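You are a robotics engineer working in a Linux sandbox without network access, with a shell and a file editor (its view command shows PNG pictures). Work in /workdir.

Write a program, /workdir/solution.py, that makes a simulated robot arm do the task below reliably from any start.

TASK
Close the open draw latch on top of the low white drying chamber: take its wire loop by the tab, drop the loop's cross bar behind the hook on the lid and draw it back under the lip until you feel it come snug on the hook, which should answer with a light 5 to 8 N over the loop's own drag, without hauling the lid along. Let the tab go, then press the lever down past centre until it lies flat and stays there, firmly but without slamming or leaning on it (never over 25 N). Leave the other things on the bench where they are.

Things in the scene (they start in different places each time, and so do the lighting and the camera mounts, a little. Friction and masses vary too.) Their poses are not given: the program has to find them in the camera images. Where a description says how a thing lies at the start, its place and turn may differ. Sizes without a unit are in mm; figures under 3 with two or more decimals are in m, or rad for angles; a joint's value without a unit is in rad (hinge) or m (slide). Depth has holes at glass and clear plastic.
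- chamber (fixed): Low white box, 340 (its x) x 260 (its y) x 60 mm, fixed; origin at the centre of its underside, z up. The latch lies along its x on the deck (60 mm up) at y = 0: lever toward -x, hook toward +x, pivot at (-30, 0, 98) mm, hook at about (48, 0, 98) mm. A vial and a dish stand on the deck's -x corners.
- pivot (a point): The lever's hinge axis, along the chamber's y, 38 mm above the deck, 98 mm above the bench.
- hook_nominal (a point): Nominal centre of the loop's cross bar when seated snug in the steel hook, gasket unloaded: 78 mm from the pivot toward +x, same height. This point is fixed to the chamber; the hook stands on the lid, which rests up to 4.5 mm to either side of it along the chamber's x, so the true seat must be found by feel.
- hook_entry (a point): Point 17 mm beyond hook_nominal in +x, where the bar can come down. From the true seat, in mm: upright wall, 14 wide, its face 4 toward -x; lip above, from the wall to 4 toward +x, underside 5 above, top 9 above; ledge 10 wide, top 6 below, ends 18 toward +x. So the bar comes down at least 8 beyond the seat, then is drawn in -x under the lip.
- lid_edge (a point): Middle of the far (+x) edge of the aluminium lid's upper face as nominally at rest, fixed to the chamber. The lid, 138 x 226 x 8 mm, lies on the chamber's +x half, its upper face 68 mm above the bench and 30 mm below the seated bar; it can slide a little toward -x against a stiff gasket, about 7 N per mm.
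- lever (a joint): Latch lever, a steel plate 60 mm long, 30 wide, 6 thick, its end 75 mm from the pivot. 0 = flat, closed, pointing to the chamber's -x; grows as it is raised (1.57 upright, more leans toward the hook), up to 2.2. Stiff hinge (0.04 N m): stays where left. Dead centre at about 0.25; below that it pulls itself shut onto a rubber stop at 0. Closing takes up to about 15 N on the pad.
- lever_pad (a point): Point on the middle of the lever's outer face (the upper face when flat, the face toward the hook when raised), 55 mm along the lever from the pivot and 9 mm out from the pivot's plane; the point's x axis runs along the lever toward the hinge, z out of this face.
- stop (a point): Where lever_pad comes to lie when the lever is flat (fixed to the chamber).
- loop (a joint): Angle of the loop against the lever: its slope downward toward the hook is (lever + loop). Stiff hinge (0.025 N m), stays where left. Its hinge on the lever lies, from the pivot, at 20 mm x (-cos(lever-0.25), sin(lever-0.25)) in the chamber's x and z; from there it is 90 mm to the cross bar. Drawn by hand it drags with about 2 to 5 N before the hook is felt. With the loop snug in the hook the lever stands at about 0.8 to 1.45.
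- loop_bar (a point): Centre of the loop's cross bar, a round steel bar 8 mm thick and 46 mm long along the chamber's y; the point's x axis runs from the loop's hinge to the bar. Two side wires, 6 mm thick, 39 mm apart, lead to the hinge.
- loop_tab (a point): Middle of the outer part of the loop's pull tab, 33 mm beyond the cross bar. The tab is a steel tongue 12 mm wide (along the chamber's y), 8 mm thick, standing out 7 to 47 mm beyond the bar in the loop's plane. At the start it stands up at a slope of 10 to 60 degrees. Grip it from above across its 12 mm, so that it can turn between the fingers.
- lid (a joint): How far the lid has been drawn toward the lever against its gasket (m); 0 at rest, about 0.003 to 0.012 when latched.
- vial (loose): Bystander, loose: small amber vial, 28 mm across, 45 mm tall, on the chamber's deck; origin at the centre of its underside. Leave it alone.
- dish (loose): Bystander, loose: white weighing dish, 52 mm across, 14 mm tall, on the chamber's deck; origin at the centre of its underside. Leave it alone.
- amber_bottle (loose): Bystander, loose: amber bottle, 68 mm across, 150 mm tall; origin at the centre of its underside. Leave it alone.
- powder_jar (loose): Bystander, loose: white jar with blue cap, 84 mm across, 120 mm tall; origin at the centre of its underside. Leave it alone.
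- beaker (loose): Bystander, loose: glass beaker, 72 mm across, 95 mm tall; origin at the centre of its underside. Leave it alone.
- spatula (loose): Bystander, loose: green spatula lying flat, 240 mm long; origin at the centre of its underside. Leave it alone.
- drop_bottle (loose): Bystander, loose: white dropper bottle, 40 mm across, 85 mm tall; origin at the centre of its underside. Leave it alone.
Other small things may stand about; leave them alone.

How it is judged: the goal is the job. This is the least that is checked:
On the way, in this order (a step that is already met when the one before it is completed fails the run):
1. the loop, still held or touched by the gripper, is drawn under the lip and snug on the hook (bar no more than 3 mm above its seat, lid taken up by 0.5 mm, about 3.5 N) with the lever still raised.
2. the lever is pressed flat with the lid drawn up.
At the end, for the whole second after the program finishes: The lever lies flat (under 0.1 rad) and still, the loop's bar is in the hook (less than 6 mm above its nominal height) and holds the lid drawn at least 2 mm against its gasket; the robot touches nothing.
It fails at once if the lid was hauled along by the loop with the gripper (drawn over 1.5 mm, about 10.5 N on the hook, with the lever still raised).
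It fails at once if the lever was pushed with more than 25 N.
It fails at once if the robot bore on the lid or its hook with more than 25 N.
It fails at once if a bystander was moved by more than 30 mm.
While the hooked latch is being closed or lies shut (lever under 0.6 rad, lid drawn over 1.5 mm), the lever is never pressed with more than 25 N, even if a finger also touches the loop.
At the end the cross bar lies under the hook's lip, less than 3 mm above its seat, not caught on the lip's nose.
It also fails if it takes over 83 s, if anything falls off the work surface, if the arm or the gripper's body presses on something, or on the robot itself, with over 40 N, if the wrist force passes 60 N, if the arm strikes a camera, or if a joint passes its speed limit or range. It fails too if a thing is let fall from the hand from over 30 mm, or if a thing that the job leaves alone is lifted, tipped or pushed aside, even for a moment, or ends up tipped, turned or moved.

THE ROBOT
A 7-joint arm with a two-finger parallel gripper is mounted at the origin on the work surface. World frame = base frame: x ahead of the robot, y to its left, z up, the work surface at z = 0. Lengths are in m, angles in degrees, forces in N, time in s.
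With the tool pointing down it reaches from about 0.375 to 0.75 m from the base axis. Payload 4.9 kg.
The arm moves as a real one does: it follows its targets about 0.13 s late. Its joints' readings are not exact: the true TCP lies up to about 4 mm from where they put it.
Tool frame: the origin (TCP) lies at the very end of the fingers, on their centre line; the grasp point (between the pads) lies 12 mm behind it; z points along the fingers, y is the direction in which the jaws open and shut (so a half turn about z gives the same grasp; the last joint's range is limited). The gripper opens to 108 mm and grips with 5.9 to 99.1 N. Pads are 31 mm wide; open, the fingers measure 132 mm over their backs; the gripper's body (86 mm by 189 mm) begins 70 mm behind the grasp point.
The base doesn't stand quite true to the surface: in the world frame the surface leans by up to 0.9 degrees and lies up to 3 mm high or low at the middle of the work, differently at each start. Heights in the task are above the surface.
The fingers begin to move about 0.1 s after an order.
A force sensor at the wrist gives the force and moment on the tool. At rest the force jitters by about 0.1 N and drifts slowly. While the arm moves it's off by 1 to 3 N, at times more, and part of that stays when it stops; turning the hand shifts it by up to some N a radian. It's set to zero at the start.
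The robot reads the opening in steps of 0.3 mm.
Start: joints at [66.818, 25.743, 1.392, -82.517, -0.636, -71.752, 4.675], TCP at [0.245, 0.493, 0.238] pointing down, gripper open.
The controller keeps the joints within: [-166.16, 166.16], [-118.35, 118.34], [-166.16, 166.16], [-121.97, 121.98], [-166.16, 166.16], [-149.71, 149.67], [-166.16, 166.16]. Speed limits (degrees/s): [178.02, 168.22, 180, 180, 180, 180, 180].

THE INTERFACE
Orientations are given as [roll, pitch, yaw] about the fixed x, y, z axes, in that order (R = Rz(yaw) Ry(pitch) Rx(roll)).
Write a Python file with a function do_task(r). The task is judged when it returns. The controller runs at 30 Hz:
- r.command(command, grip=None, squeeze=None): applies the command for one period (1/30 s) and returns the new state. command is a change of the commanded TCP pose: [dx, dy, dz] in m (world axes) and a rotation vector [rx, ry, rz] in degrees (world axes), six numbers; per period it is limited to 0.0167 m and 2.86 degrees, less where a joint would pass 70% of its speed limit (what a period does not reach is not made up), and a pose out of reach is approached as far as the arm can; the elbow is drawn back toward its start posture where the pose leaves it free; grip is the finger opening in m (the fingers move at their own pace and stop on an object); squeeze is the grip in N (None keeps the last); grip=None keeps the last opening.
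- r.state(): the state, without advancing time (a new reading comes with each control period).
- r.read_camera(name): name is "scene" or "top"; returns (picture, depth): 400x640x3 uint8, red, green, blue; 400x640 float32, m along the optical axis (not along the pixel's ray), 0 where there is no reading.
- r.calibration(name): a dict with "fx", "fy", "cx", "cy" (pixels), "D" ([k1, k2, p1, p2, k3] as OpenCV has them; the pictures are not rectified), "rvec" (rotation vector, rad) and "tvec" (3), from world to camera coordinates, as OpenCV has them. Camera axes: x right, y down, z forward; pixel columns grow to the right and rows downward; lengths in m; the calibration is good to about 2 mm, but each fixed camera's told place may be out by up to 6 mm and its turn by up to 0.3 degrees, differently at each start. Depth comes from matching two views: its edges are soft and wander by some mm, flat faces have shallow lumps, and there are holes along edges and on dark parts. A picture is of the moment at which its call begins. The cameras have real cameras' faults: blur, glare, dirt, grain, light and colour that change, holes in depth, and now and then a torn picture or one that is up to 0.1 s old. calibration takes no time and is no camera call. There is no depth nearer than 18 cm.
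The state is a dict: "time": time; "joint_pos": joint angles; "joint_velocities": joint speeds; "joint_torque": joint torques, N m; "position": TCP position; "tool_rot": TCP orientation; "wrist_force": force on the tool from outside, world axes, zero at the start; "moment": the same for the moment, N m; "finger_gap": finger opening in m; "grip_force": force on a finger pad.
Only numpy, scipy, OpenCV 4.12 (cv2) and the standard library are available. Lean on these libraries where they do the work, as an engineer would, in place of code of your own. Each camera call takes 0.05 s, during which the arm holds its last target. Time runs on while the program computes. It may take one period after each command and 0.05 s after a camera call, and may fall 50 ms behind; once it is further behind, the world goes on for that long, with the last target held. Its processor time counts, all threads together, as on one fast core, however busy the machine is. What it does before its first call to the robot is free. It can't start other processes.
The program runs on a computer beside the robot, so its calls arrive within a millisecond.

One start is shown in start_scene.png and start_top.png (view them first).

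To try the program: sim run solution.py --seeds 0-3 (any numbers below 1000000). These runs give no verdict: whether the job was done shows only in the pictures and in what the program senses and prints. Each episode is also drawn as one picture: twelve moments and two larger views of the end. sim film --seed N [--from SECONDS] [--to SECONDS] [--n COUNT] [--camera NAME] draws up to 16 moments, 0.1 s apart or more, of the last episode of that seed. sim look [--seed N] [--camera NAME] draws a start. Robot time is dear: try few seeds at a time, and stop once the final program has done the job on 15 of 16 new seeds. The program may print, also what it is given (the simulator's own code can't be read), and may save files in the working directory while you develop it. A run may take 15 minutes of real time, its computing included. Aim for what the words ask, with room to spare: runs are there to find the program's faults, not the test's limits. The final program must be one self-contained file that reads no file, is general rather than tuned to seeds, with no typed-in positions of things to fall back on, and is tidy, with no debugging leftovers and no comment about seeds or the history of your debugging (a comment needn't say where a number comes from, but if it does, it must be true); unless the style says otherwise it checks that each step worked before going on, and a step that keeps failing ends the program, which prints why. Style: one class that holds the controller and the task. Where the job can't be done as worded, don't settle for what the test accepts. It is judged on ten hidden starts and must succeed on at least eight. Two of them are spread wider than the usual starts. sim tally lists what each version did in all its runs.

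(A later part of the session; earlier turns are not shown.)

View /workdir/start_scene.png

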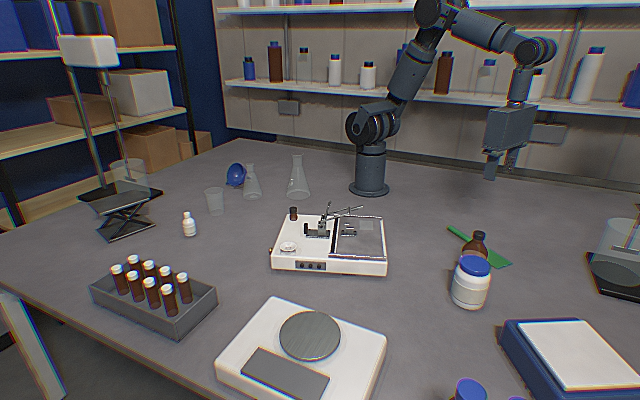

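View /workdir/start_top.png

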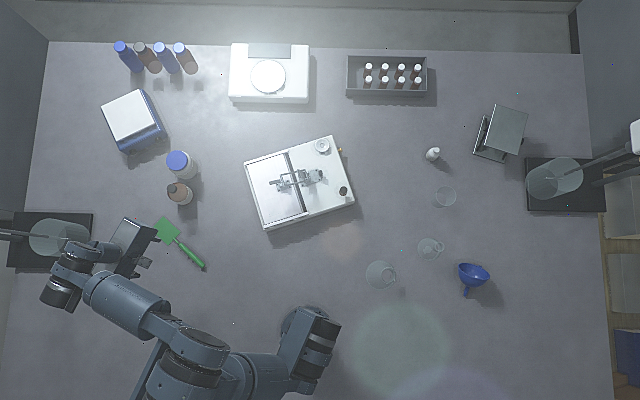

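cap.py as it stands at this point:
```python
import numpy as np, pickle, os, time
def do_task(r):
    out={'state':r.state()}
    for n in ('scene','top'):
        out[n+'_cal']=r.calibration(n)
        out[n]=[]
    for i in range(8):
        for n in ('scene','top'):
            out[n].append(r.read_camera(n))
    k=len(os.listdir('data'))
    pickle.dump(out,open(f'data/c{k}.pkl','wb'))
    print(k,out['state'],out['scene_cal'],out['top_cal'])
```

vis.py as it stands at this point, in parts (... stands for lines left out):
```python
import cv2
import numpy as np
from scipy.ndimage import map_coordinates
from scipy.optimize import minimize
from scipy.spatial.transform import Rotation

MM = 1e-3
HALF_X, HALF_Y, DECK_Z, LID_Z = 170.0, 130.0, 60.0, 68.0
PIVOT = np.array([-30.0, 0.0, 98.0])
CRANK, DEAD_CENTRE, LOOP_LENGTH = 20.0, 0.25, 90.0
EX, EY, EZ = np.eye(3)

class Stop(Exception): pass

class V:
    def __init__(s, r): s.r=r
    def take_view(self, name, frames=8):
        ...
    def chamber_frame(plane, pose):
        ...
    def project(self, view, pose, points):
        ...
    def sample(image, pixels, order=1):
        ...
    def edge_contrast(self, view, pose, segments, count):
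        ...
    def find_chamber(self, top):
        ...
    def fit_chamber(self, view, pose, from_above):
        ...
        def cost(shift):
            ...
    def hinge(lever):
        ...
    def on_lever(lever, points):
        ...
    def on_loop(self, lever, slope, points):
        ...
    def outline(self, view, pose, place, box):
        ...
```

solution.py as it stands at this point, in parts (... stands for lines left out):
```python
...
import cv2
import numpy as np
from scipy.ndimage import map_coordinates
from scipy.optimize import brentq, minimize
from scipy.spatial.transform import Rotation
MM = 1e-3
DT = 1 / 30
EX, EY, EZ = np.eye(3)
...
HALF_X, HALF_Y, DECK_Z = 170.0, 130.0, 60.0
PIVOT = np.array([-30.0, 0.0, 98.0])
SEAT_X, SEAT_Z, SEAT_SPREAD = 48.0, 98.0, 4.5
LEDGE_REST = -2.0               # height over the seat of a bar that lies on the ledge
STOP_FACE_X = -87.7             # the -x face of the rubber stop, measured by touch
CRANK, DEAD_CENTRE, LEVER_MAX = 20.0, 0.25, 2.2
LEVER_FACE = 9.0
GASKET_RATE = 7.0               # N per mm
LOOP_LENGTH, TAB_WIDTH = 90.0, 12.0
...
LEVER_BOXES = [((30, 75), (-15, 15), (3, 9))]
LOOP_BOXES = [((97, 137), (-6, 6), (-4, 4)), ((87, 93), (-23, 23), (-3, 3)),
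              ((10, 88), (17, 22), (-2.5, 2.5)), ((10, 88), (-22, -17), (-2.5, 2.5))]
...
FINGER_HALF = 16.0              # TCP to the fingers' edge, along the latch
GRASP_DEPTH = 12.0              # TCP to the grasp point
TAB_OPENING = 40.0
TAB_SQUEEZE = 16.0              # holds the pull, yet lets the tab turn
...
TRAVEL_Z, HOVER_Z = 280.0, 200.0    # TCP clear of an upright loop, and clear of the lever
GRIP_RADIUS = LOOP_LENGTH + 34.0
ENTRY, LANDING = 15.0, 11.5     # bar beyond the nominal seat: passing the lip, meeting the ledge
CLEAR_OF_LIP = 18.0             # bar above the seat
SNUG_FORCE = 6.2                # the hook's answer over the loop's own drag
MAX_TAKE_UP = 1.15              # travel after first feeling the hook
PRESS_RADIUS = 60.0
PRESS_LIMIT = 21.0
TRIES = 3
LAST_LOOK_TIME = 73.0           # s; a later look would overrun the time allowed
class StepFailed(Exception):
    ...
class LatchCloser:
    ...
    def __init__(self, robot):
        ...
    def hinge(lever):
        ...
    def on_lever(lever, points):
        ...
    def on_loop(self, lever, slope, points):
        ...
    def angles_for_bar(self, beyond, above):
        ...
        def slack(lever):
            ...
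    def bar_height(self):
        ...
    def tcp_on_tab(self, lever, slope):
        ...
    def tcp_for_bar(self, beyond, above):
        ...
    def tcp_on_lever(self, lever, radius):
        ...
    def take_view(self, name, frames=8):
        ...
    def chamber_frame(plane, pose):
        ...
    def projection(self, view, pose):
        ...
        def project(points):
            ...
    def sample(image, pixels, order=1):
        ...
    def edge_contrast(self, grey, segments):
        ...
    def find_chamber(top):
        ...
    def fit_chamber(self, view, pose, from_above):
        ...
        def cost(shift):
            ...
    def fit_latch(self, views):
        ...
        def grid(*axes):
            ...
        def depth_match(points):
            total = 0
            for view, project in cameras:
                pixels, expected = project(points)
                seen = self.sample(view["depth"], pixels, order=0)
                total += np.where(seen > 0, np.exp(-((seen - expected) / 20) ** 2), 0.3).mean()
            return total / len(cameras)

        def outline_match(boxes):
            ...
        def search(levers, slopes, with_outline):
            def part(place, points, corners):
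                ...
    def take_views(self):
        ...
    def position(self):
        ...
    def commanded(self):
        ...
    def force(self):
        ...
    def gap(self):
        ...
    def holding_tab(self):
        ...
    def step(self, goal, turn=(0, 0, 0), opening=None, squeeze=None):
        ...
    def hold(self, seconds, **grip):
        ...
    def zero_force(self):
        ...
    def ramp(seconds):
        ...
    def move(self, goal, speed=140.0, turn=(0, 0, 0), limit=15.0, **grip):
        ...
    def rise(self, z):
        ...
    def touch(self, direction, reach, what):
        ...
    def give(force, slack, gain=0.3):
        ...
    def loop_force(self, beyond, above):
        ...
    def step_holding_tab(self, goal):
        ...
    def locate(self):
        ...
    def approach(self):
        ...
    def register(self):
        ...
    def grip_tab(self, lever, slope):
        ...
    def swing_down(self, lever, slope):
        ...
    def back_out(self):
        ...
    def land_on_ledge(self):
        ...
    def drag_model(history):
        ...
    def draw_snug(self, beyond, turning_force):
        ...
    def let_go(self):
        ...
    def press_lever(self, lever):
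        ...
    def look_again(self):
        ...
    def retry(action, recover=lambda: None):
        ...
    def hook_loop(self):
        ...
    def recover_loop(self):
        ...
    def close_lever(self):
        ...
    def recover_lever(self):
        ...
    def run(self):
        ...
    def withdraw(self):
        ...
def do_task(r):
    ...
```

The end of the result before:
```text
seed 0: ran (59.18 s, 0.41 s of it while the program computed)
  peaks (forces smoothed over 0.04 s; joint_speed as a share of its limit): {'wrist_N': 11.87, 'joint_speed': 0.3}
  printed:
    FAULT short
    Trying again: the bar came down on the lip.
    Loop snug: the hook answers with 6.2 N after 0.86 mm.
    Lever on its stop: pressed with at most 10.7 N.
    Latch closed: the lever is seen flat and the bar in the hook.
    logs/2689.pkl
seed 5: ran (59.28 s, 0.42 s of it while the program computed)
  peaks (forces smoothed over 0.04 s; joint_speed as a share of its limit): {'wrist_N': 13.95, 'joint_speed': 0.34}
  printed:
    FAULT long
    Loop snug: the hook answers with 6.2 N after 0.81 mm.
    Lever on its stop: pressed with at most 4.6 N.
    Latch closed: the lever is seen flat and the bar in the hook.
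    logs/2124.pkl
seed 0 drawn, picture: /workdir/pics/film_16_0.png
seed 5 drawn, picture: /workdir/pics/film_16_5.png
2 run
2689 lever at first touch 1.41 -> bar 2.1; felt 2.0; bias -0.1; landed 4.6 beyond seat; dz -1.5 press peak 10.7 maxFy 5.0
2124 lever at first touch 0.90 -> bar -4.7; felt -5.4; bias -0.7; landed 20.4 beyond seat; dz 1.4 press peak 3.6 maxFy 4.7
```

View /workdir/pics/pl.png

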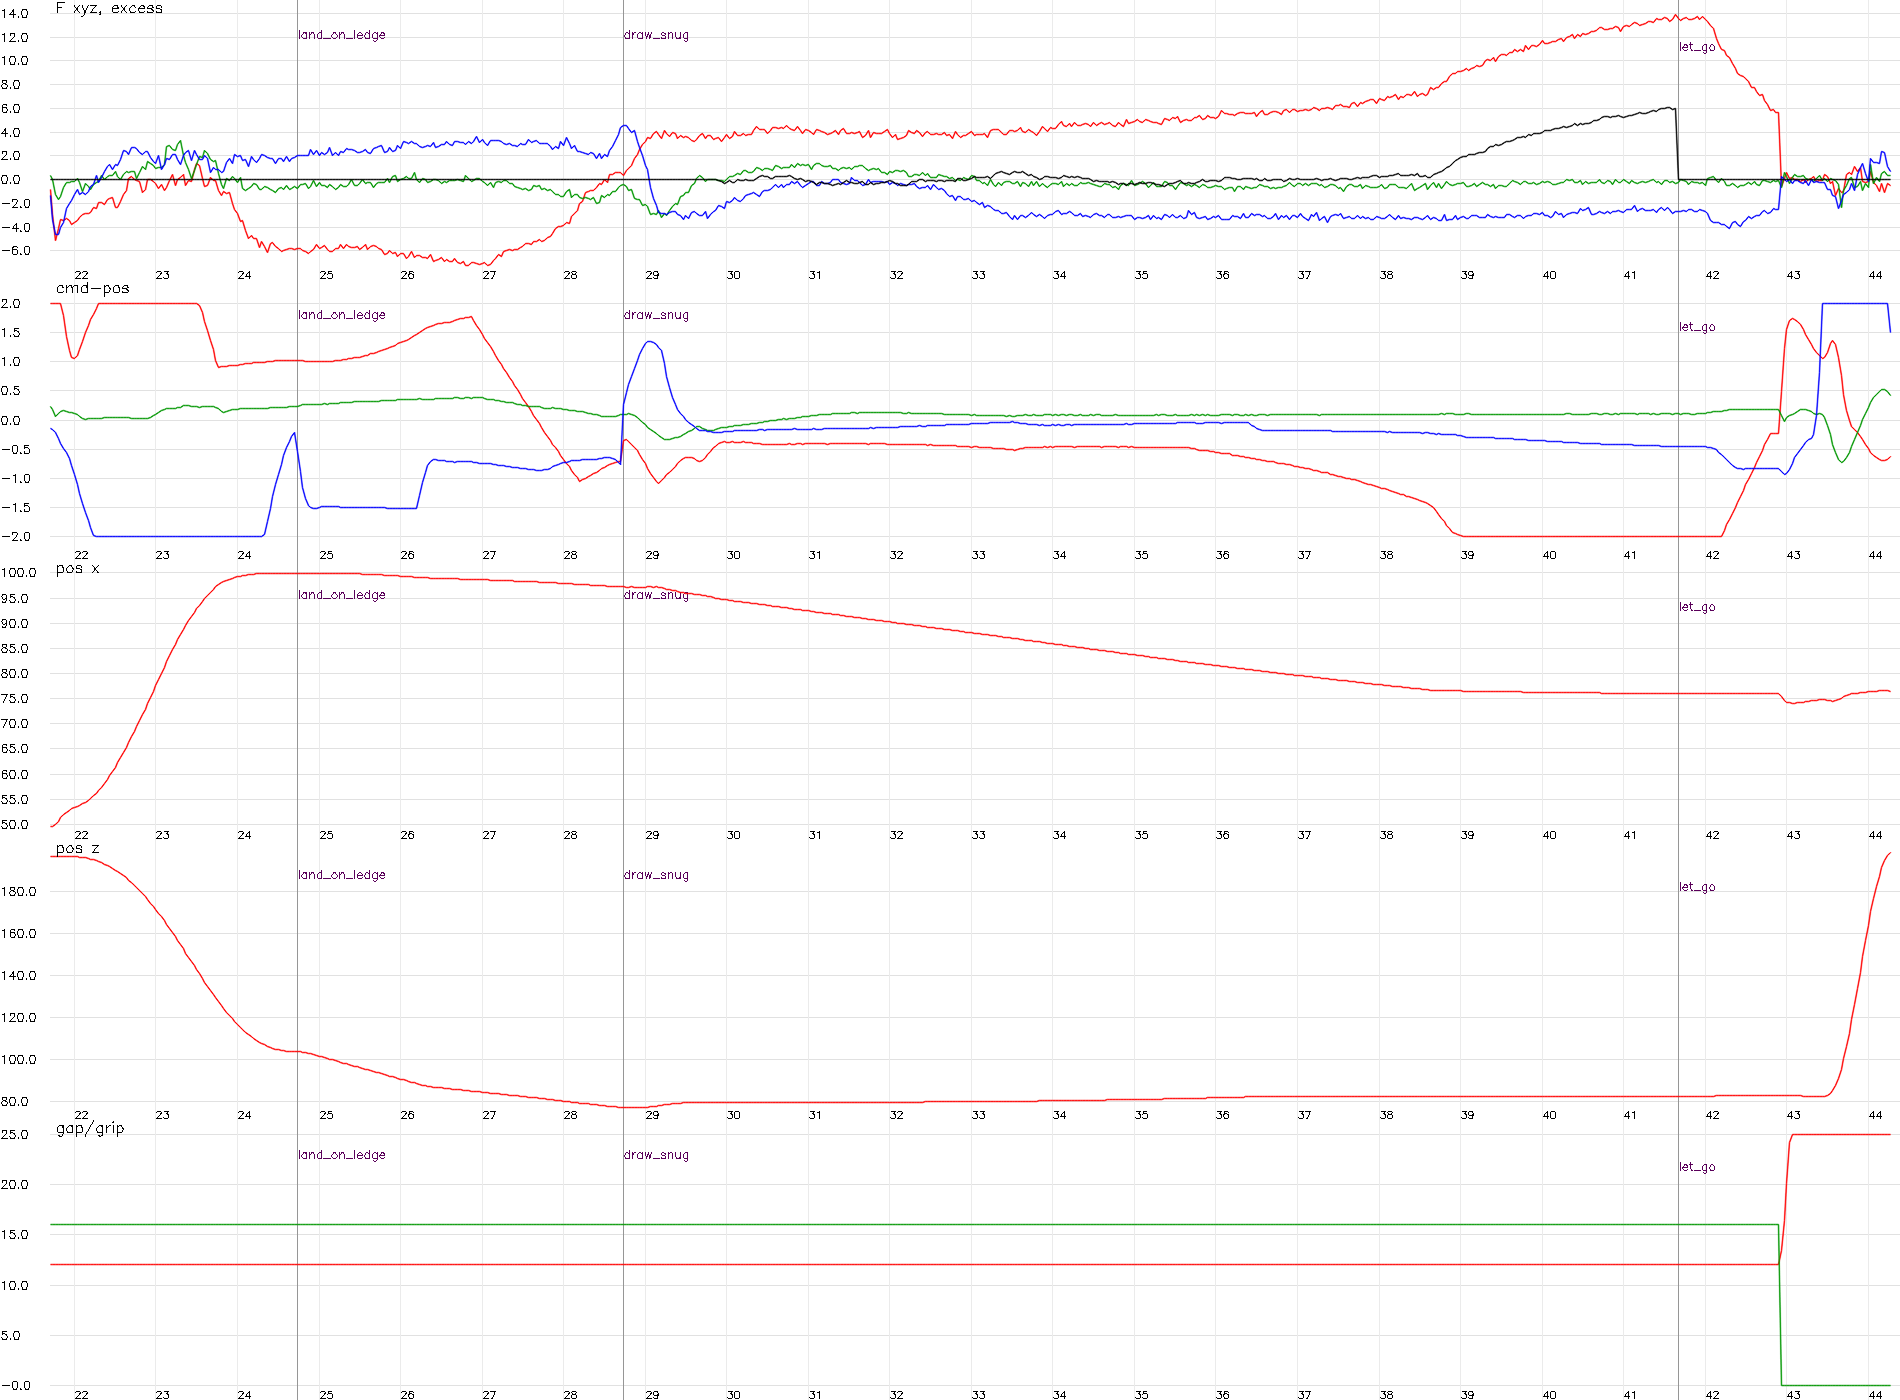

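```bash
cd /workdir; sed -n '1,105p;255,560p' solution.py; awk 'length>112' solution.py; python3 -m pyflakes solution.py
```

```text
"""Close the draw latch on the drying chamber.

The cameras find the chamber and the angles of lever and loop. Two light touches, on the
deck and on the lever's stop, tie the chamber to the arm's own readings. Hooking the loop
and pressing the lever are then guided by the wrist force.

Lengths are in mm, angles in rad and forces in N, in the chamber's frame unless said otherwise.
"""
import cv2
import numpy as np
from scipy.ndimage import map_coordinates
from scipy.optimize import brentq, minimize
from scipy.spatial.transform import Rotation

MM = 1e-3
DT = 1 / 30
EX, EY, EZ = np.eye(3)

# Chamber and latch.
HALF_X, HALF_Y, DECK_Z = 170.0, 130.0, 60.0
PIVOT = np.array([-30.0, 0.0, 98.0])
SEAT_X, SEAT_Z, SEAT_SPREAD = 48.0, 98.0, 4.5
LEDGE_REST = -2.0               # height over the seat of a bar that lies on the ledge
STOP_FACE_X = -87.7             # the -x face of the rubber stop, measured by touch
CRANK, DEAD_CENTRE, LEVER_MAX = 20.0, 0.25, 2.2
LEVER_FACE = 9.0
GASKET_RATE = 7.0               # N per mm
LOOP_LENGTH, TAB_WIDTH = 90.0, 12.0

# Moving parts as boxes: (along, across, out of plane), from the part's own hinge.
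LEVER_BOXES = [((30, 75), (-15, 15), (3, 9))]
LOOP_BOXES = [((97, 137), (-6, 6), (-4, 4)), ((87, 93), (-23, 23), (-3, 3)),
              ((10, 88), (17, 22), (-2.5, 2.5)), ((10, 88), (-22, -17), (-2.5, 2.5))]

# Hand.
FINGER_HALF = 16.0              # TCP to the fingers' edge, along the latch
GRASP_DEPTH = 12.0              # TCP to the grasp point
TAB_OPENING = 40.0
TAB_SQUEEZE = 16.0              # holds the pull, yet lets the tab turn

# Plan.
TRAVEL_Z, HOVER_Z = 280.0, 200.0    # TCP clear of an upright loop, and clear of the lever
GRIP_RADIUS = LOOP_LENGTH + 34.0
ENTRY, LANDING = 15.0, 11.5     # bar beyond the nominal seat: passing the lip, meeting the ledge
CLEAR_OF_LIP = 18.0             # bar above the seat
SNUG_FORCE = 6.2                # the hook's answer over the loop's own drag
MAX_TAKE_UP = 1.15              # travel after first feeling the hook
PRESS_RADIUS = 60.0
PRESS_LIMIT = 21.0
TRIES = 3
LAST_LOOK_TIME = 73.0           # s; a later look would overrun the time allowed


class StepFailed(Exception):
    """A step did not work; the message says why."""


class LatchCloser:
    """Perception, arm control and the steps of the task."""

    def __init__(self, robot):
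        self.r = robot
        self.state = robot.state()
        self.axes, self.origin = np.eye(3), np.zeros(3)     # chamber frame in the world
        self.target = self.state["position"] / MM           # commanded TCP, world frame
        self.home, self.home_yaw = self.target.copy(), self.state["tool_rot"][2]
        self.force_zero = np.zeros(3)
        self.poses = {}                                     # chamber (x, y, yaw) per camera
        self.angles = None                                  # lever angle and loop slope, as last known
        self.bar_offset = np.zeros(3)                       # felt correction to the grip model

    # ------------------------------------------------------------------ latch geometry

    @staticmethod
    def hinge(lever):
        a = lever - DEAD_CENTRE
        return PIVOT + CRANK * np.array([-np.cos(a), 0, np.sin(a)])

    @staticmethod
    def on_lever(lever, points):
        c, s = np.cos(lever), np.sin(lever)
        return PIVOT + np.asarray(points) @ np.array([[-c, 0, s], [0, 1, 0], [s, 0, c]])

    def on_loop(self, lever, slope, points):
        """Loop coordinates to chamber coordinates; the slope is positive upward."""
        c, s = np.cos(slope), np.sin(slope)
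        return self.hinge(lever) + np.asarray(points) @ np.array([[c, 0, s], [0, 1, 0], [-s, 0, c]])

    def angles_for_bar(self, beyond, above):
        """Lever angle and loop slope that put the bar so far from the nominal seat."""
        bar = np.array([SEAT_X + beyond, 0, SEAT_Z + above])

        def slack(lever):
            return np.linalg.norm(bar - self.hinge(lever)) - LOOP_LENGTH

        low, high = 0.5, LEVER_MAX
        lever = high if slack(high) > 0 else low if slack(low) < 0 else brentq(slack, low, high)
        x, _, z = bar - self.hinge(lever)
        return lever, np.arctan2(z, x)

    def bar_height(self):
        """Height of the bar above its seat, as last known."""
        return self.on_loop(*self.angles, LOOP_LENGTH * EX)[2] - SEAT_Z

    def tcp_on_tab(self, lever, slope):

        def search(levers, slopes, with_outline):
            def part(place, points, corners):
                score = depth_match(place(points))
                return score + 1.5 * outline_match(place(np.array(corners))) if with_outline else score

            found = []
            for lever in levers:
                base = part(lambda p: self.on_lever(lever, p), lever_points, lever_corners)
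                found += [(base + part(lambda p: self.on_loop(lever, slope, p), loop_points, loop_corners),
                           lever, slope) for slope in slopes]
            return max(found)

        score, lever, slope = search(np.arange(0, 2.21, 0.08), np.radians(np.arange(-14, 76, 2.5)), False)
        if score < 0.7:
            raise StepFailed("the latch does not show in depth")
        levers = np.clip(lever + np.linspace(-0.12, 0.12, 11), 0, LEVER_MAX)
        return search(levers, slope + np.radians(np.linspace(-4, 4, 13)), True)[1:]

    def take_views(self):
        return {name: self.take_view(name) for name in ("top", "scene")}

    # ------------------------------------------------------------------ arm control

    @property
    def position(self):
        return (self.state["position"] / MM - self.origin) @ self.axes

    @property
    def commanded(self):
        return (self.target - self.origin) @ self.axes

    @property
    def force(self):
        return (self.state["wrist_force"] - self.force_zero) @ self.axes

    @property
    def gap(self):
        return self.state["finger_gap"] / MM

    @property
    def holding_tab(self):
        return abs(self.gap - TAB_WIDTH) < 2

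    def step(self, goal, turn=(0, 0, 0), opening=None, squeeze=None):
        """One control period toward a point of the chamber's frame."""
        shift = self.axes @ goal + self.origin - self.target
        self.target = self.target + shift
        grip = None if opening is None else opening * MM
        self.state = self.r.command([*shift * MM, *turn], grip, squeeze)

    def hold(self, seconds, **grip):
        for _ in range(round(seconds / DT)):
            self.step(self.commanded, **grip)

    def zero_force(self):
        """Take the sensor's offset; the hand must be free."""
        self.hold(0.25)
        readings = []
        for _ in range(8):
            self.hold(DT)
            readings.append(self.state["wrist_force"])
        self.force_zero = np.mean(readings, axis=0)

    @staticmethod
    def ramp(seconds):
        """Minimum-jerk progress from 0 to 1, one value per period."""
        u = np.linspace(0, 1, int(max(seconds, 0.4) / DT) + 1)[1:]
        return u ** 3 * (10 - 15 * u + 6 * u ** 2)

    def move(self, goal, speed=140.0, turn=(0, 0, 0), limit=15.0, **grip):
        """Straight move through free space; turn is a world rotation vector in degrees."""
        turn = np.asarray(turn, float)
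        for _ in range(TRIES):
            start, done, blocked = self.commanded, 0.0, 0
            seconds = max(np.linalg.norm(goal - start) / speed, np.linalg.norm(turn) / 38)
            for u in self.ramp(seconds + 0.15):
                self.step(start + (goal - start) * u, turn * (u - done), **grip)
                done = u
                blocked = blocked + 1 if np.linalg.norm(self.force) > limit else 0
                if blocked > 1:
                    raise StepFailed("the hand met something on its way")
            for _ in range(round(0.6 / DT)):
                if np.linalg.norm(self.position - goal) < 3:
                    return
                self.hold(DT)
            # The controller drops what it cannot reach, so start again from where the arm is.
            self.target, turn = self.state["position"] / MM, np.zeros(3)
        raise StepFailed("the arm does not reach its goal")

    def rise(self, z):
        self.move(np.array([*self.commanded[:2], max(z, self.commanded[2])]), limit=np.inf)

    def touch(self, direction, reach, what):
        """Creep until something answers, back off, and return the TCP at the contact."""
        self.zero_force()
        start = self.commanded
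        for distance in np.arange(0, reach, 5.0 * DT):
            self.step(start + distance * direction)
            if distance > 1.5 and -self.force @ direction > 2.5:
                contact = self.position
                self.step(self.commanded - 1.5 * direction)
                self.move(self.commanded - 3 * direction, limit=np.inf)
                return contact
        raise StepFailed(f"did not feel {what}")

    @staticmethod
    def give(force, slack, gain=0.3):
        """Distance by which to yield in one period to the part of a force beyond the slack."""
        return np.clip(gain * (force - np.clip(force, -slack, slack)), -6, 6) * DT

    def loop_force(self, beyond, above):
        """The wrist force along the loop, outward, and across it, upward."""
        _, slope = self.angles_for_bar(beyond, above)
        c, s = np.cos(slope), np.sin(slope)
        return np.array([[c, 0, s], [-s, 0, c]]) @ self.force

    def step_holding_tab(self, goal):
        """Step with the tab in hand, letting the latch's plane correct the frame sideways."""
        self.origin = self.origin + self.axes @ EY * self.give(self.force[1], 0.7)
        self.step(goal + self.bar_offset)
        if not self.holding_tab:
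            raise StepFailed("the tab slipped out of the fingers")
        if np.linalg.norm(self.force) > 22:
            raise StepFailed("the loop jammed")

    # ------------------------------------------------------------------ steps of the task

    def locate(self):
        """Set the chamber's frame from both cameras, and measure the latch."""
        views = self.take_views()
        top = self.fit_chamber(views["top"], self.find_chamber(views["top"]), True)
        self.poses = dict(top=top, scene=self.fit_chamber(views["scene"], top, False))
        self.angles = self.fit_latch(views)
        plane = np.mean([view["plane"] for view in views.values()], axis=0)
        self.axes, self.origin = self.chamber_frame(plane, np.mean(list(self.poses.values()), axis=0))

    def approach(self):
        """Bring the shut hand over the chamber, its jaws across the latch."""
        self.move(np.array([*self.commanded[:2], TRAVEL_Z]), opening=0, squeeze=TAB_SQUEEZE)
        heading, bearing = (np.degrees(np.arctan2(v[1], v[0])) for v in (self.axes[:, 0], self.origin))
        yaw = bearing + (heading - bearing + 50) % 180 - 50     # the half turn that spares the last joint
        self.move(TRAVEL_Z * EZ, 220, (yaw - self.state["tool_rot"][2]) * EZ)
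        sign = np.sign(np.cos(np.radians(yaw - heading)))
        square = Rotation.from_matrix(self.axes @ np.diag([sign, -sign, -1]))
        self.hold(0.2)
        now = Rotation.from_euler("xyz", self.state["tool_rot"], degrees=True)
        self.move(self.commanded, turn=(square * now.inv()).as_rotvec(degrees=True))

    def register(self):
        """Correct the frame's height on the deck and its place along the latch on the stop."""
        x = STOP_FACE_X - FINGER_HALF - 18
        self.move(np.array([x, 0, HOVER_Z]), 180)
        self.move(np.array([x, 0, DECK_Z + 15]))
        contact = self.touch(-EZ, 30, "the deck")
        self.origin = self.origin + self.axes @ EZ * (contact[2] - DECK_Z)
        self.move(np.array([x + 5, 0, DECK_Z + 24]))
        contact = self.touch(EX, 28, "the lever's stop")
        self.origin = self.origin + self.axes @ EX * (contact[0] + FINGER_HALF - STOP_FACE_X)
        self.move(np.array([x, 0, DECK_Z + 40]))

    def grip_tab(self, lever, slope):
        """Close lightly on the tab, centre the hand on it, then squeeze."""
        grip = self.tcp_on_tab(lever, slope)
        clear = max(grip[2] + 50, HOVER_Z)
        self.rise(clear)
        self.move(np.array([grip[0], 0, clear]), opening=TAB_OPENING)
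        self.move(grip, 70)
        self.zero_force()
        self.bar_offset = np.zeros(3)
        centred = 0
        for _ in range(round(5 / DT)):
            pinched = self.gap < TAB_WIDTH + 1
            self.origin = self.origin + self.axes @ EY * self.give(self.force[1], 0.5, 0.3 if pinched else 1.2)
            self.step(grip, opening=0, squeeze=6)
            centred = centred + 1 if pinched and abs(self.force[1]) < 1.5 else 0
            if centred > 6:
                break
        self.hold(0.3, squeeze=TAB_SQUEEZE)
        if not self.holding_tab:
            raise StepFailed(f"the fingers closed to {self.gap:.1f} mm, not on the tab")

    def swing_down(self, lever, slope):
        """Draw the loop out and swing it down until the bar hangs just above and behind the lip."""
        start, end = np.array([lever, slope]), np.array(self.angles_for_bar(ENTRY, CLEAR_OF_LIP))
        for u in self.ramp(1.2 + 2.2 * abs(end[1] - slope)):
            self.step_holding_tab(self.tcp_on_tab(*start + (end - start) * u))

    def back_out(self):
        """Take the held bar out from under the lip, back to where a landing starts.

        It arrives from above, so that the grip's friction already acts as it will in the landing.
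        """
        clear = self.tcp_for_bar(ENTRY, CLEAR_OF_LIP)
        out = np.array([clear[0], 0, self.commanded[2] - self.bar_offset[2]])
        for goal in (out, clear + 8 * EZ, clear):
            start = self.commanded - self.bar_offset
            for u in self.ramp(0.3 + np.linalg.norm(goal - start) / 25):
                self.step_holding_tab(start + (goal - start) * u)

    def land_on_ledge(self):
        """Lower the bar behind the lip until the ledge carries it, which gives the bar's height.

        Returns how far the bar lies beyond the nominal seat, and the force that it takes
        to turn the tab between the fingers.
        """
        above, lifts = CLEAR_OF_LIP, []
        while len(lifts) < 12 or lifts[-1] - np.median(lifts[4:]) < 2.5:
            if above < LEDGE_REST - 5:
                self.bar_offset[0] -= 4
                raise StepFailed("the bar came down beyond the ledge")
            above -= (8.0 if above > 6 else 3.0) * DT
            beyond = np.interp(above, (0, 4), (LANDING, ENTRY))
            self.step_holding_tab(self.tcp_for_bar(beyond, above))
            lifts.append(self.loop_force(beyond, above)[1])
        if above > 3:
            self.bar_offset[0] += 4
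            raise StepFailed("the bar came down on the lip")
        self.bar_offset[2] = self.position[2] - self.tcp_for_bar(beyond, LEDGE_REST)[2]
        return beyond, abs(np.median(lifts))

    @staticmethod
    def drag_model(history):
        """The loop's own drag as a function of x, from the (x, pull) pairs of the last few mm.

        The drag grows as the crank loses leverage; its reciprocal is close to a straight line.
        """
        x, pull = np.transpose(history)
        window = (x > x[-1] + 0.6) & (x < min(x[-1] + 5.5, x[0] - 1))
        if window.sum() < 8:
            return None
        x, ease = x[window], 1 / (np.maximum(pull[window], 0) + 1)
        trend = np.clip(np.polyfit(x, ease, 1)[0] / ease.mean(), 0, 0.15) if np.ptp(x) > 2 else 0
        return lambda at: 1 / (ease.mean() * max(1 + trend * (at - x.mean()), 0.4)) - 1

    def draw_snug(self, beyond, turning_force):
        """Draw the bar under the lip until the hook answers; return how far beyond the nominal seat."""
        seat_x = self.tcp_for_bar(0, 0)[0]
        above, speed, pull, history, drag, contact = LEDGE_REST, 0.0, 0.0, [], None, None
        for _ in range(round(18 / DT)):
            x = self.position[0]
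            found = x - self.bar_offset[0] - seat_x
            modelled = max(found, -SEAT_SPREAD)
            along, lift = self.loop_force(modelled, above)
            pull += 0.5 * (along - pull)
            history.append((x, pull))
            if contact is None:
                drag = self.drag_model(history)
            answer = 0.0 if drag is None else pull - drag(x)
            if contact is None and answer > 1.5:
                contact = x + answer / GASKET_RATE
            taken_up = 0.0 if contact is None else contact - x

            if answer > SNUG_FORCE or (taken_up > MAX_TAKE_UP and answer > 4):
                if found > SEAT_SPREAD + 3:
                    raise StepFailed("the bar caught short of the hook's seat")
                print(f"Loop snug: the hook answers with {answer:.1f} N after {taken_up:.2f} mm.")
                return found
            if found < -SEAT_SPREAD - 5:
                break
            if answer < 0.7 or taken_up > MAX_TAKE_UP:      # it was only a rub
                contact = None

            if contact is None:
                speed = min(speed + 10 * DT, 2.2)
            else:
                speed = np.clip(0.3 * (SNUG_FORCE + 1 - answer), 0.5, 1.2)
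            beyond -= speed * DT
            above = min(above + 3 * DT, -0.5)
            self.bar_offset[2] += self.give(lift, turning_force + 2)
            self.step_holding_tab(np.array([seat_x + beyond, 0, self.tcp_for_bar(modelled, above)[2]]))
        raise StepFailed("the loop did not come snug on the hook")

    def let_go(self):
        """Ease the pull off, so that the arm does not spring, and open the fingers."""
        for _ in range(round(1.5 / DT)):
            if self.force[0] < 6 or not self.holding_tab:
                break
            self.step(self.commanded + 3 * DT * EX)
        self.hold(0.5, opening=TAB_OPENING)
        self.rise(max(HOVER_Z, self.commanded[2] + 50))

    def press_lever(self, lever):
        """Push the lever along its arc with the shut fingertips, then onto its stop."""
        lever, radius = max(lever, 0.8) + 0.3, PRESS_RADIUS
        start = self.tcp_on_lever(lever, radius)
        self.move(np.array([start[0], 0, self.commanded[2]]), opening=0)
        self.move(start, 70)
        self.zero_force()
        rate, peak = 0.0, 0.0
        while lever > -0.08:
            load = np.linalg.norm(self.force)
            peak = max(peak, load)
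            if load > PRESS_LIMIT:
                raise StepFailed(f"the lever resists with {load:.0f} N")
            height = self.position[2] - PIVOT[2] - LEVER_FACE
            if height < 3 and self.force[2] > 4:
                print(f"Lever on its stop: pressed with at most {peak:.1f} N.")
                return
            rate = min(rate + DT, np.interp(lever, (0.06, 0.3, 0.6), (0.05, 0.18, 0.3)))
            lever -= rate * DT
            outward = np.array([-np.cos(lever), 0, np.sin(lever)])
            radius = np.clip(radius + self.give(self.force @ outward, 1.5), PRESS_RADIUS - 6, PRESS_RADIUS + 6)
            self.step(self.tcp_on_lever(lever, radius))
        raise StepFailed("did not feel the lever on its stop")
```

```bash
cd /workdir; sim run solution.py --seeds 100-103
```

```text
seed 100: ran (56.53 s, 0.43 s of it while the program computed)
  peaks (forces smoothed over 0.04 s; joint_speed as a share of its limit): {'wrist_N': 11.95, 'joint_speed': 0.28}
  printed:
    Loop snug: the hook answers with 6.3 N after 0.86 mm.
    Lever on its stop: pressed with at most 12.0 N.
    Latch closed: the lever is seen flat and the bar in the hook.
seed 101: ran (57.08 s, 0.38 s of it while the program computed)
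  peaks (forces smoothed over 0.04 s; joint_speed as a share of its limit): {'wrist_N': 13.72, 'joint_speed': 0.42}
  printed:
    Loop snug: the hook answers with 6.2 N after 0.85 mm.
    Lever on its stop: pressed with at most 6.0 N.
    Latch closed: the lever is seen flat and the bar in the hook.
seed 102: ran (57.16 s, 0.36 s of it while the program computed)
  peaks (forces smoothed over 0.04 s; joint_speed as a share of its limit): {'wrist_N': 13.62, 'joint_speed': 0.39}
  printed:
    Loop snug: the hook answers with 6.3 N after 0.86 mm.
    Lever on its stop: pressed with at most 8.5 N.
    Latch closed: the lever is seen flat and the bar in the hook.
seed 103: ran (51.12 s, 0.38 s of it while the program computed)
  peaks (forces smoothed over 0.04 s; joint_speed as a share of its limit): {'wrist_N': 12.3, 'joint_speed': 0.48}
  printed:
    Loop snug: the hook answers with 6.2 N after 0.91 mm.
    Lever on its stop: pressed with at most 11.1 N.
    Latch closed: the lever is seen flat and the bar in the hook.
seed 100 drawn, picture: /workdir/pics/film_20_100.png
seed 101 drawn, picture: /workdir/pics/film_20_101.png
seed 102 drawn, picture: /workdir/pics/film_20_102.png
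seed 103 drawn, picture: /workdir/pics/film_20_103.png
4 run
```

View /workdir/pics/film_20_103.png

```bash
cd /workdir; sim run solution.py --seeds 104-109
```

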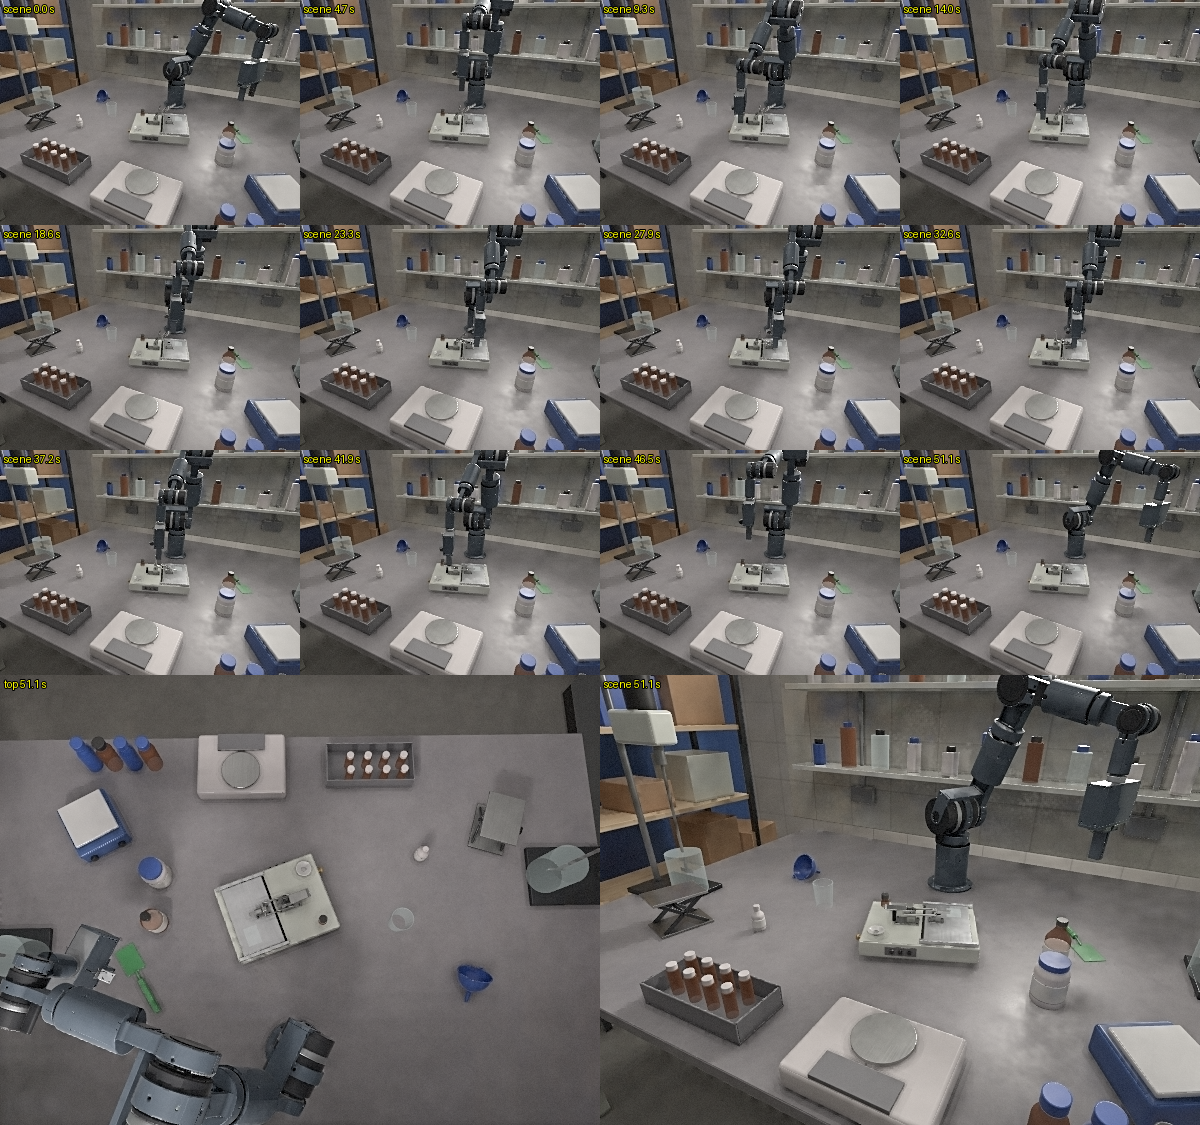

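```text
seed 104: ran (57.93 s, 0.36 s of it while the program computed)
  peaks (forces smoothed over 0.04 s; joint_speed as a share of its limit): {'wrist_N': 13.68, 'joint_speed': 0.31}
  printed:
    Loop snug: the hook answers with 6.2 N after 0.88 mm.
    Lever on its stop: pressed with at most 5.4 N.
    Latch closed: the lever is seen flat and the bar in the hook.
seed 105: ran (56.37 s, 0.43 s of it while the program computed)
  peaks (forces smoothed over 0.04 s; joint_speed as a share of its limit): {'wrist_N': 12.97, 'joint_speed': 0.38}
  printed:
    Loop snug: the hook answers with 6.3 N after 0.87 mm.
    Lever on its stop: pressed with at most 6.7 N.
    Latch closed: the lever is seen flat and the bar in the hook.
seed 106: ran (56.51 s, 0.41 s of it while the program computed)
  peaks (forces smoothed over 0.04 s; joint_speed as a share of its limit): {'wrist_N': 11.83, 'joint_speed': 0.35}
  printed:
    Loop snug: the hook answers with 6.2 N after 0.86 mm.
    Lever on its stop: pressed with at most 12.0 N.
    Stopped: the lever is flat, but the bar is not seen in the hook.
seed 107: ran (57.17 s, 0.43 s of it while the program computed)
  peaks (forces smoothed over 0.04 s; joint_speed as a share of its limit): {'wrist_N': 12.66, 'joint_speed': 0.42}
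  printed:
    Loop snug: the hook answers with 6.2 N after 0.86 mm.
    Lever on its stop: pressed with at most 7.6 N.
    Stopped: the lever is flat, but the bar is not seen in the hook.
seed 108: ran (58.05 s, 0.35 s of it while the program computed)
  peaks (forces smoothed over 0.04 s; joint_speed as a share of its limit): {'wrist_N': 13.96, 'joint_speed': 0.35}
  printed:
    Loop snug: the hook answers with 6.2 N after 0.80 mm.
    Lever on its stop: pressed with at most 5.4 N.
    Latch closed: the lever is seen flat and the bar in the hook.
seed 109: ran (52.58 s, 0.32 s of it while the program computed)
  peaks (forces smoothed over 0.04 s; joint_speed as a share of its limit): {'wrist_N': 11.78, 'joint_speed': 0.34}
  printed:
    Loop snug: the hook answers with 6.3 N after 0.87 mm.
    Lever on its stop: pressed with at most 7.5 N.
    Latch closed: the lever is seen flat and the bar in the hook.
seed 104 drawn, picture: /workdir/pics/film_26_104.png
seed 105 drawn, picture: /workdir/pics/film_26_105.png
seed 106 drawn, picture: /workdir/pics/film_26_106.png
seed 107 drawn, picture: /workdir/pics/film_26_107.png
seed 108 drawn, picture: /workdir/pics/film_26_108.png
seed 109 drawn, picture: /workdir/pics/film_26_109.png
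6 run
```

```bash
cd /workdir; python3 -c "
import cv2,numpy as np
r=[]
for s in (106,107,105):
    im=cv2.imread(f'pics/film_26_{s}.png'); r.append(np.hstack([cv2.resize(x,None,fx=4,fy=4,interpolation=cv2.INTER_CUBIC) for x in(im[815:945,190:410],im[870:1000,790:1010])]))
cv2.imwrite('pics/z.png',np.vstack(r))"
cat > cap2.py <<'E'

import pickle
_f=LatchCloser.fit_latch; _k=[0]
def _fit(self,views):
    a=_f(self,views); print('fit',a[0],np.degrees(a[1]))
    pickle.dump((views,self.poses),open('data/v%d_%d.pkl'%(abs(self.r.calibration('top')['tvec'][0])*1e7%10000,_k[0]),'wb')); _k[0]+=1
    return a
LatchCloser.fit_latch=_fit
E
cat solution.py devtail.py cap2.py > devc.py; sim run devc.py --seeds 106-107; ls data
```

View /workdir/pics/z.png

```text
seed 106: ran (56.13 s, 0.36 s of it while the program computed)
  peaks (forces smoothed over 0.04 s; joint_speed as a share of its limit): {'wrist_N': 11.86, 'joint_speed': 0.35}
  printed:
    fit 1.544 33.5
    Loop snug: the hook answers with 6.3 N after 0.86 mm.
    Lever on its stop: pressed with at most 12.2 N.
    fit 0.0 4.166666666666666
    Latch closed: the lever is seen flat and the bar in the hook.
    logs/2833.pkl
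seed 107: ran (56.53 s, 0.39 s of it while the program computed)
  peaks (forces smoothed over 0.04 s; joint_speed as a share of its limit): {'wrist_N': 12.73, 'joint_speed': 0.42}
  printed:
    fit 1.6480000000000001 44.83333333333333
    Loop snug: the hook answers with 6.2 N after 0.91 mm.
    Lever on its stop: pressed with at most 7.4 N.
    fit 0.128 4.166666666666666
    Latch closed: the lever is seen flat and the bar in the hook.
    logs/756.pkl
seed 106 drawn, picture: /workdir/pics/film_28_106.png
seed 107 drawn, picture: /workdir/pics/film_28_107.png
2 run
c0.pkl
c1.pkl
c2.pkl
c3.pkl
c4.pkl
c5.pkl
v2833_0.pkl
v2833_1.pkl
v756_0.pkl
v756_1.pkl
```

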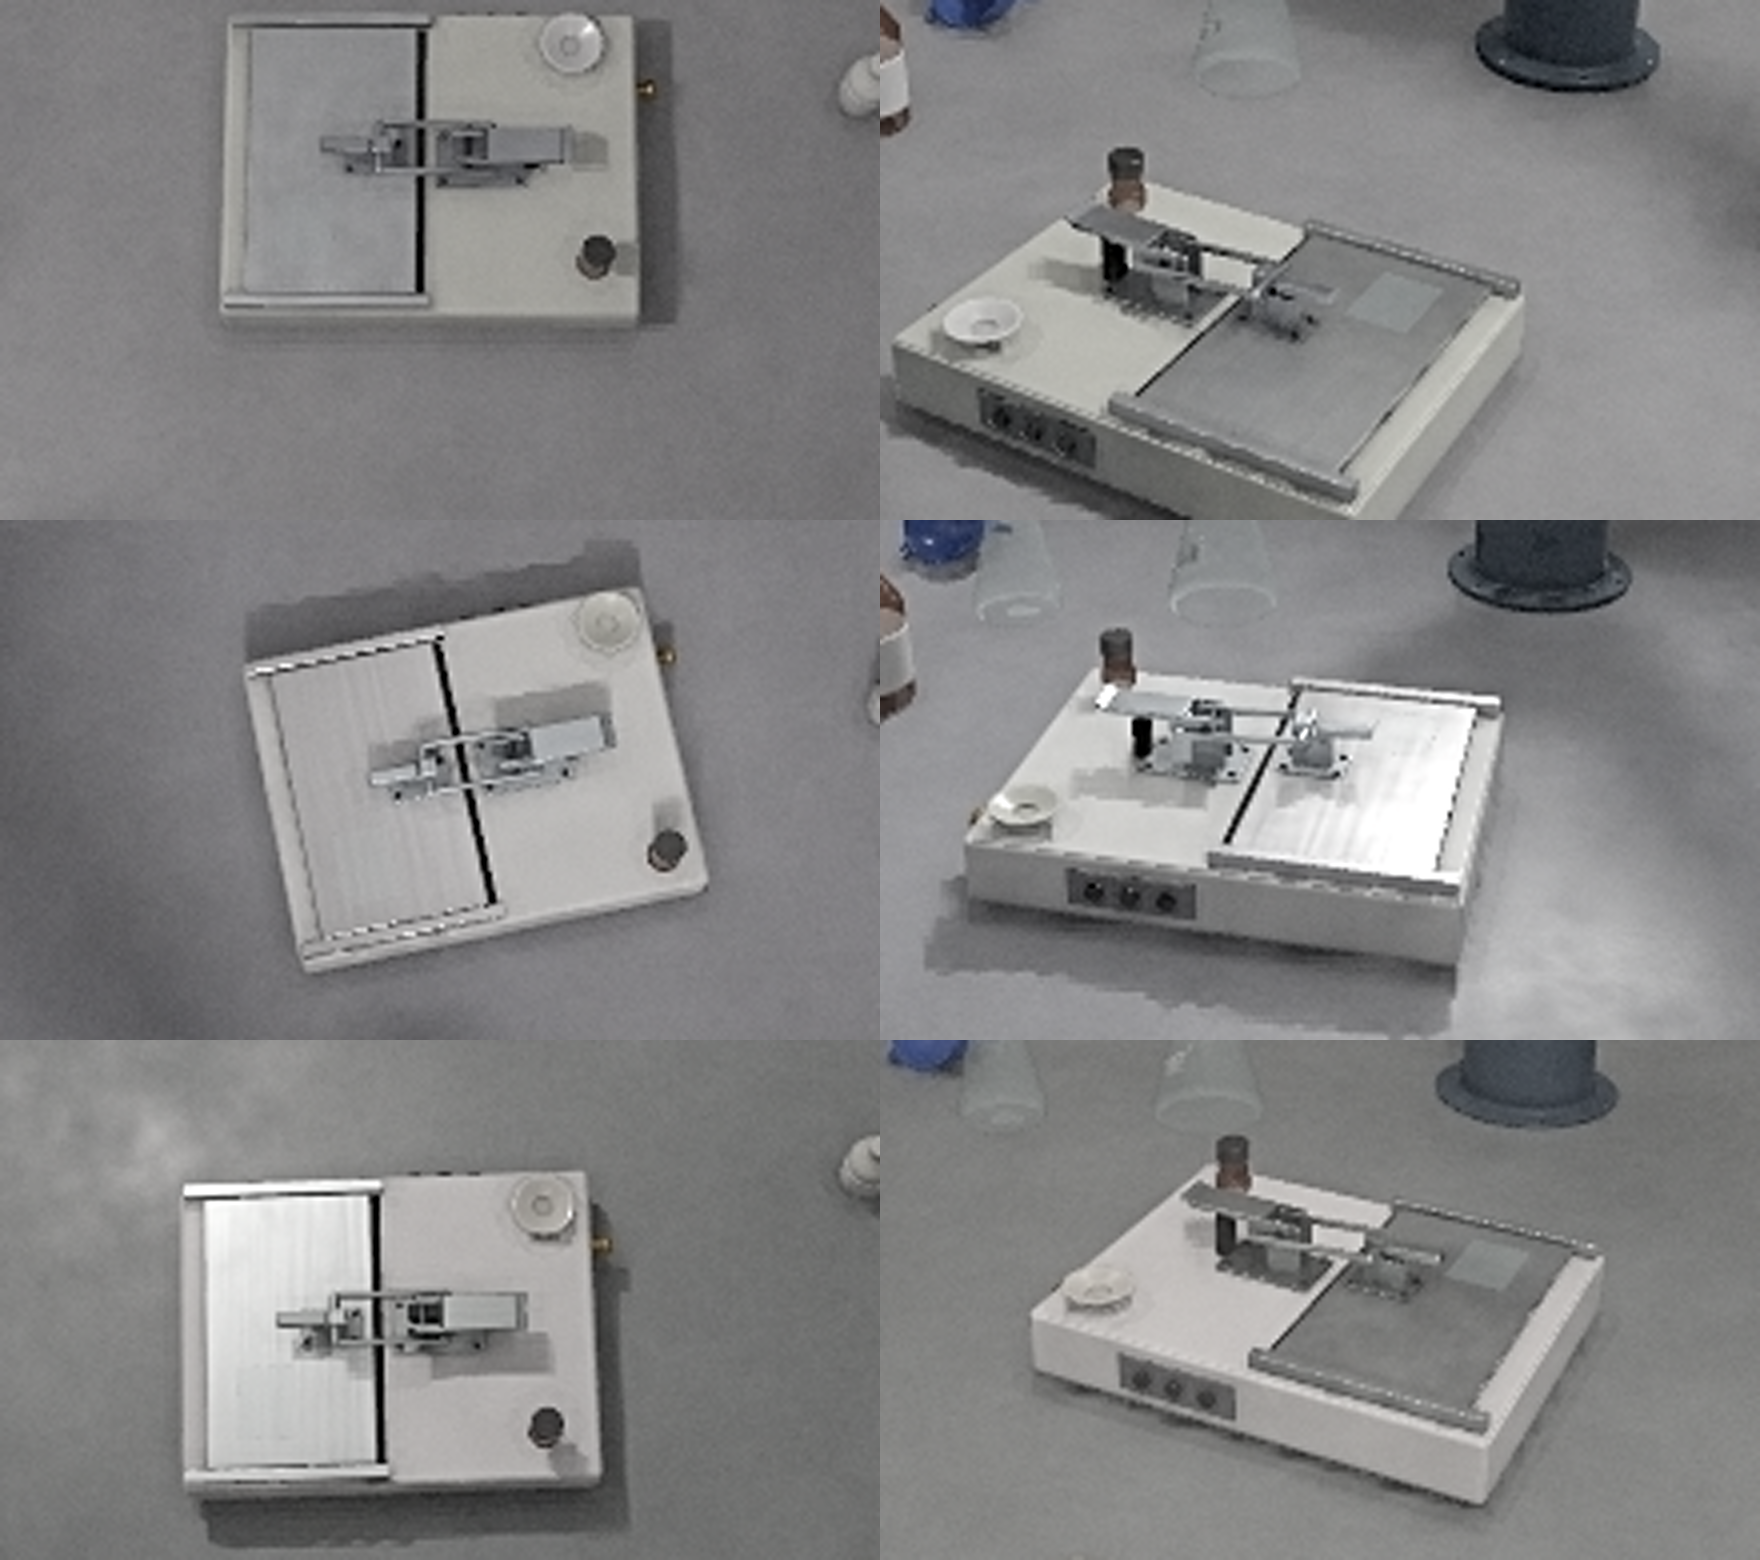

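```bash
cd /workdir; cat > t2.py <<'E'
import pickle,glob,sys,numpy as np
src=open('solution.py').read().replace("            return max(found)","            self.found=getattr(self,'found',[])+[np.array(found)]; return max(found)")
g={}; exec(src,g); C=g['LatchCloser']
class R:
    def __init__(s,k): s.D=pickle.load(open(f'data/c{k}.pkl','rb')); s.i={'top':0,'scene':0}
    def calibration(s,n): return s.D[n+'_cal']
    def state(s): return s.D['state']
    def read_camera(s,n): s.i[n]+=1; return s.D[n][s.i[n]%8]
def show(n,c):
    f=c.found[0]; b=f[f[:,0].argmax()]; o=f[abs(f[:,2]-c.angles[1])>.15]; o=o[o[:,0].argmax()]
    print(n,'fit %.2f %.1f'%(c.angles[0],np.degrees(c.angles[1])),'bar %.1f'%c.bar_height(),'coarse',b[0].round(2),b[1].round(2),np.degrees(b[2]).round(1),'rival',o[0].round(2),np.degrees(o[2]).round(1))
for k in range(6): c=C(R(k)); c.locate(); show(k,c)
for f in sorted(glob.glob('data/v*')):
    c=C(R(0)); v,c.poses=pickle.load(open(f,'rb')); c.angles=c.fit_latch(v); show(f,c)
E
python3 t2.py; python3 - <<'E'
s=open('solution.py').read()
def rep(a,b):
    global s
    assert s.count(a)==1,a
    s=s.replace(a,b)
rep('''                total += np.where(seen > 0, np.exp(-((seen - expected) / 20) ** 2), 0.3).mean()
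''','''                raised = self.sample(view["height"], pixels, order=0) > LID_Z + 8
                match = raised * np.exp(-((seen - expected) / 20) ** 2)
                total += np.where(seen > 0, match, 0.3).mean()      # thin parts often leave holes
''')
rep("HALF_X, HALF_Y, DECK_Z = 170.0, 130.0, 60.0","HALF_X, HALF_Y, DECK_Z, LID_Z = 170.0, 130.0, 60.0, 68.0")
rep("np.arange(-14, 76, 2.5)","np.arange(-12, 76, 2.5)")
open('solution.py','w').write(s)
E
echo; python3 t2.py
```

```text
0 fit 1.81 24.2 bar 56.8 coarse 1.2 1.76 23.5 rival 0.91 -14.0
1 fit 1.70 24.7 bar 57.4 coarse 1.33 1.68 26.0 rival 1.14 -14.0
2 fit 1.81 14.7 bar 42.8 coarse 1.23 1.76 16.0 rival 1.03 -14.0
3 fit 1.82 17.8 bar 47.6 coarse 1.18 1.84 18.5 rival 1.02 -14.0
4 fit 1.78 30.3 bar 65.4 coarse 1.23 1.76 31.0 rival 0.99 -14.0
5 fit 1.58 47.2 bar 85.4 coarse 1.06 1.6 48.5 rival 0.91 -14.0
data/v2833_0.pkl fit 1.54 33.5 bar 68.9 coarse 1.24 1.52 33.5 rival 1.04 -14.0
data/v2833_1.pkl fit 0.00 4.2 bar 1.6 coarse 1.65 0.0 3.5 rival 1.61 -11.5
data/v756_0.pkl fit 1.65 44.8 bar 83.2 coarse 1.15 1.6 43.5 rival 0.93 -14.0
data/v756_1.pkl fit 0.13 4.2 bar 4.1 coarse 1.56 0.08 3.5 rival 1.53 -11.5

0 fit 1.81 24.3 bar 57.1 coarse 1.17 1.76 23.0 rival 0.9 15.5
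1 fit 1.73 24.8 bar 57.7 coarse 1.38 1.68 25.5 rival 1.03 15.5
2 fit 1.81 14.8 bar 43.0 coarse 1.26 1.76 15.5 rival 0.95 5.5
3 fit 1.84 18.0 bar 47.8 coarse 1.19 1.84 18.0 rival 1.0 -2.0
4 fit 1.78 30.5 bar 65.7 coarse 1.24 1.76 30.5 rival 0.92 70.5
5 fit 1.58 47.3 bar 85.6 coarse 1.14 1.6 48.0 rival 0.75 -12.0
data/v2833_0.pkl fit 1.57 33.7 bar 69.3 coarse 1.23 1.52 33.0 rival 0.88 -12.0
data/v2833_1.pkl fit 0.00 4.2 bar 1.6 coarse 1.62 0.0 5.5 rival 1.29 -4.5
data/v756_0.pkl fit 1.65 44.3 bar 82.6 coarse 1.13 1.6 43.0 rival 0.85 73.0
data/v756_1.pkl fit 0.10 4.3 bar 3.9 coarse 1.53 0.08 3.0 rival 1.3 -4.5
```

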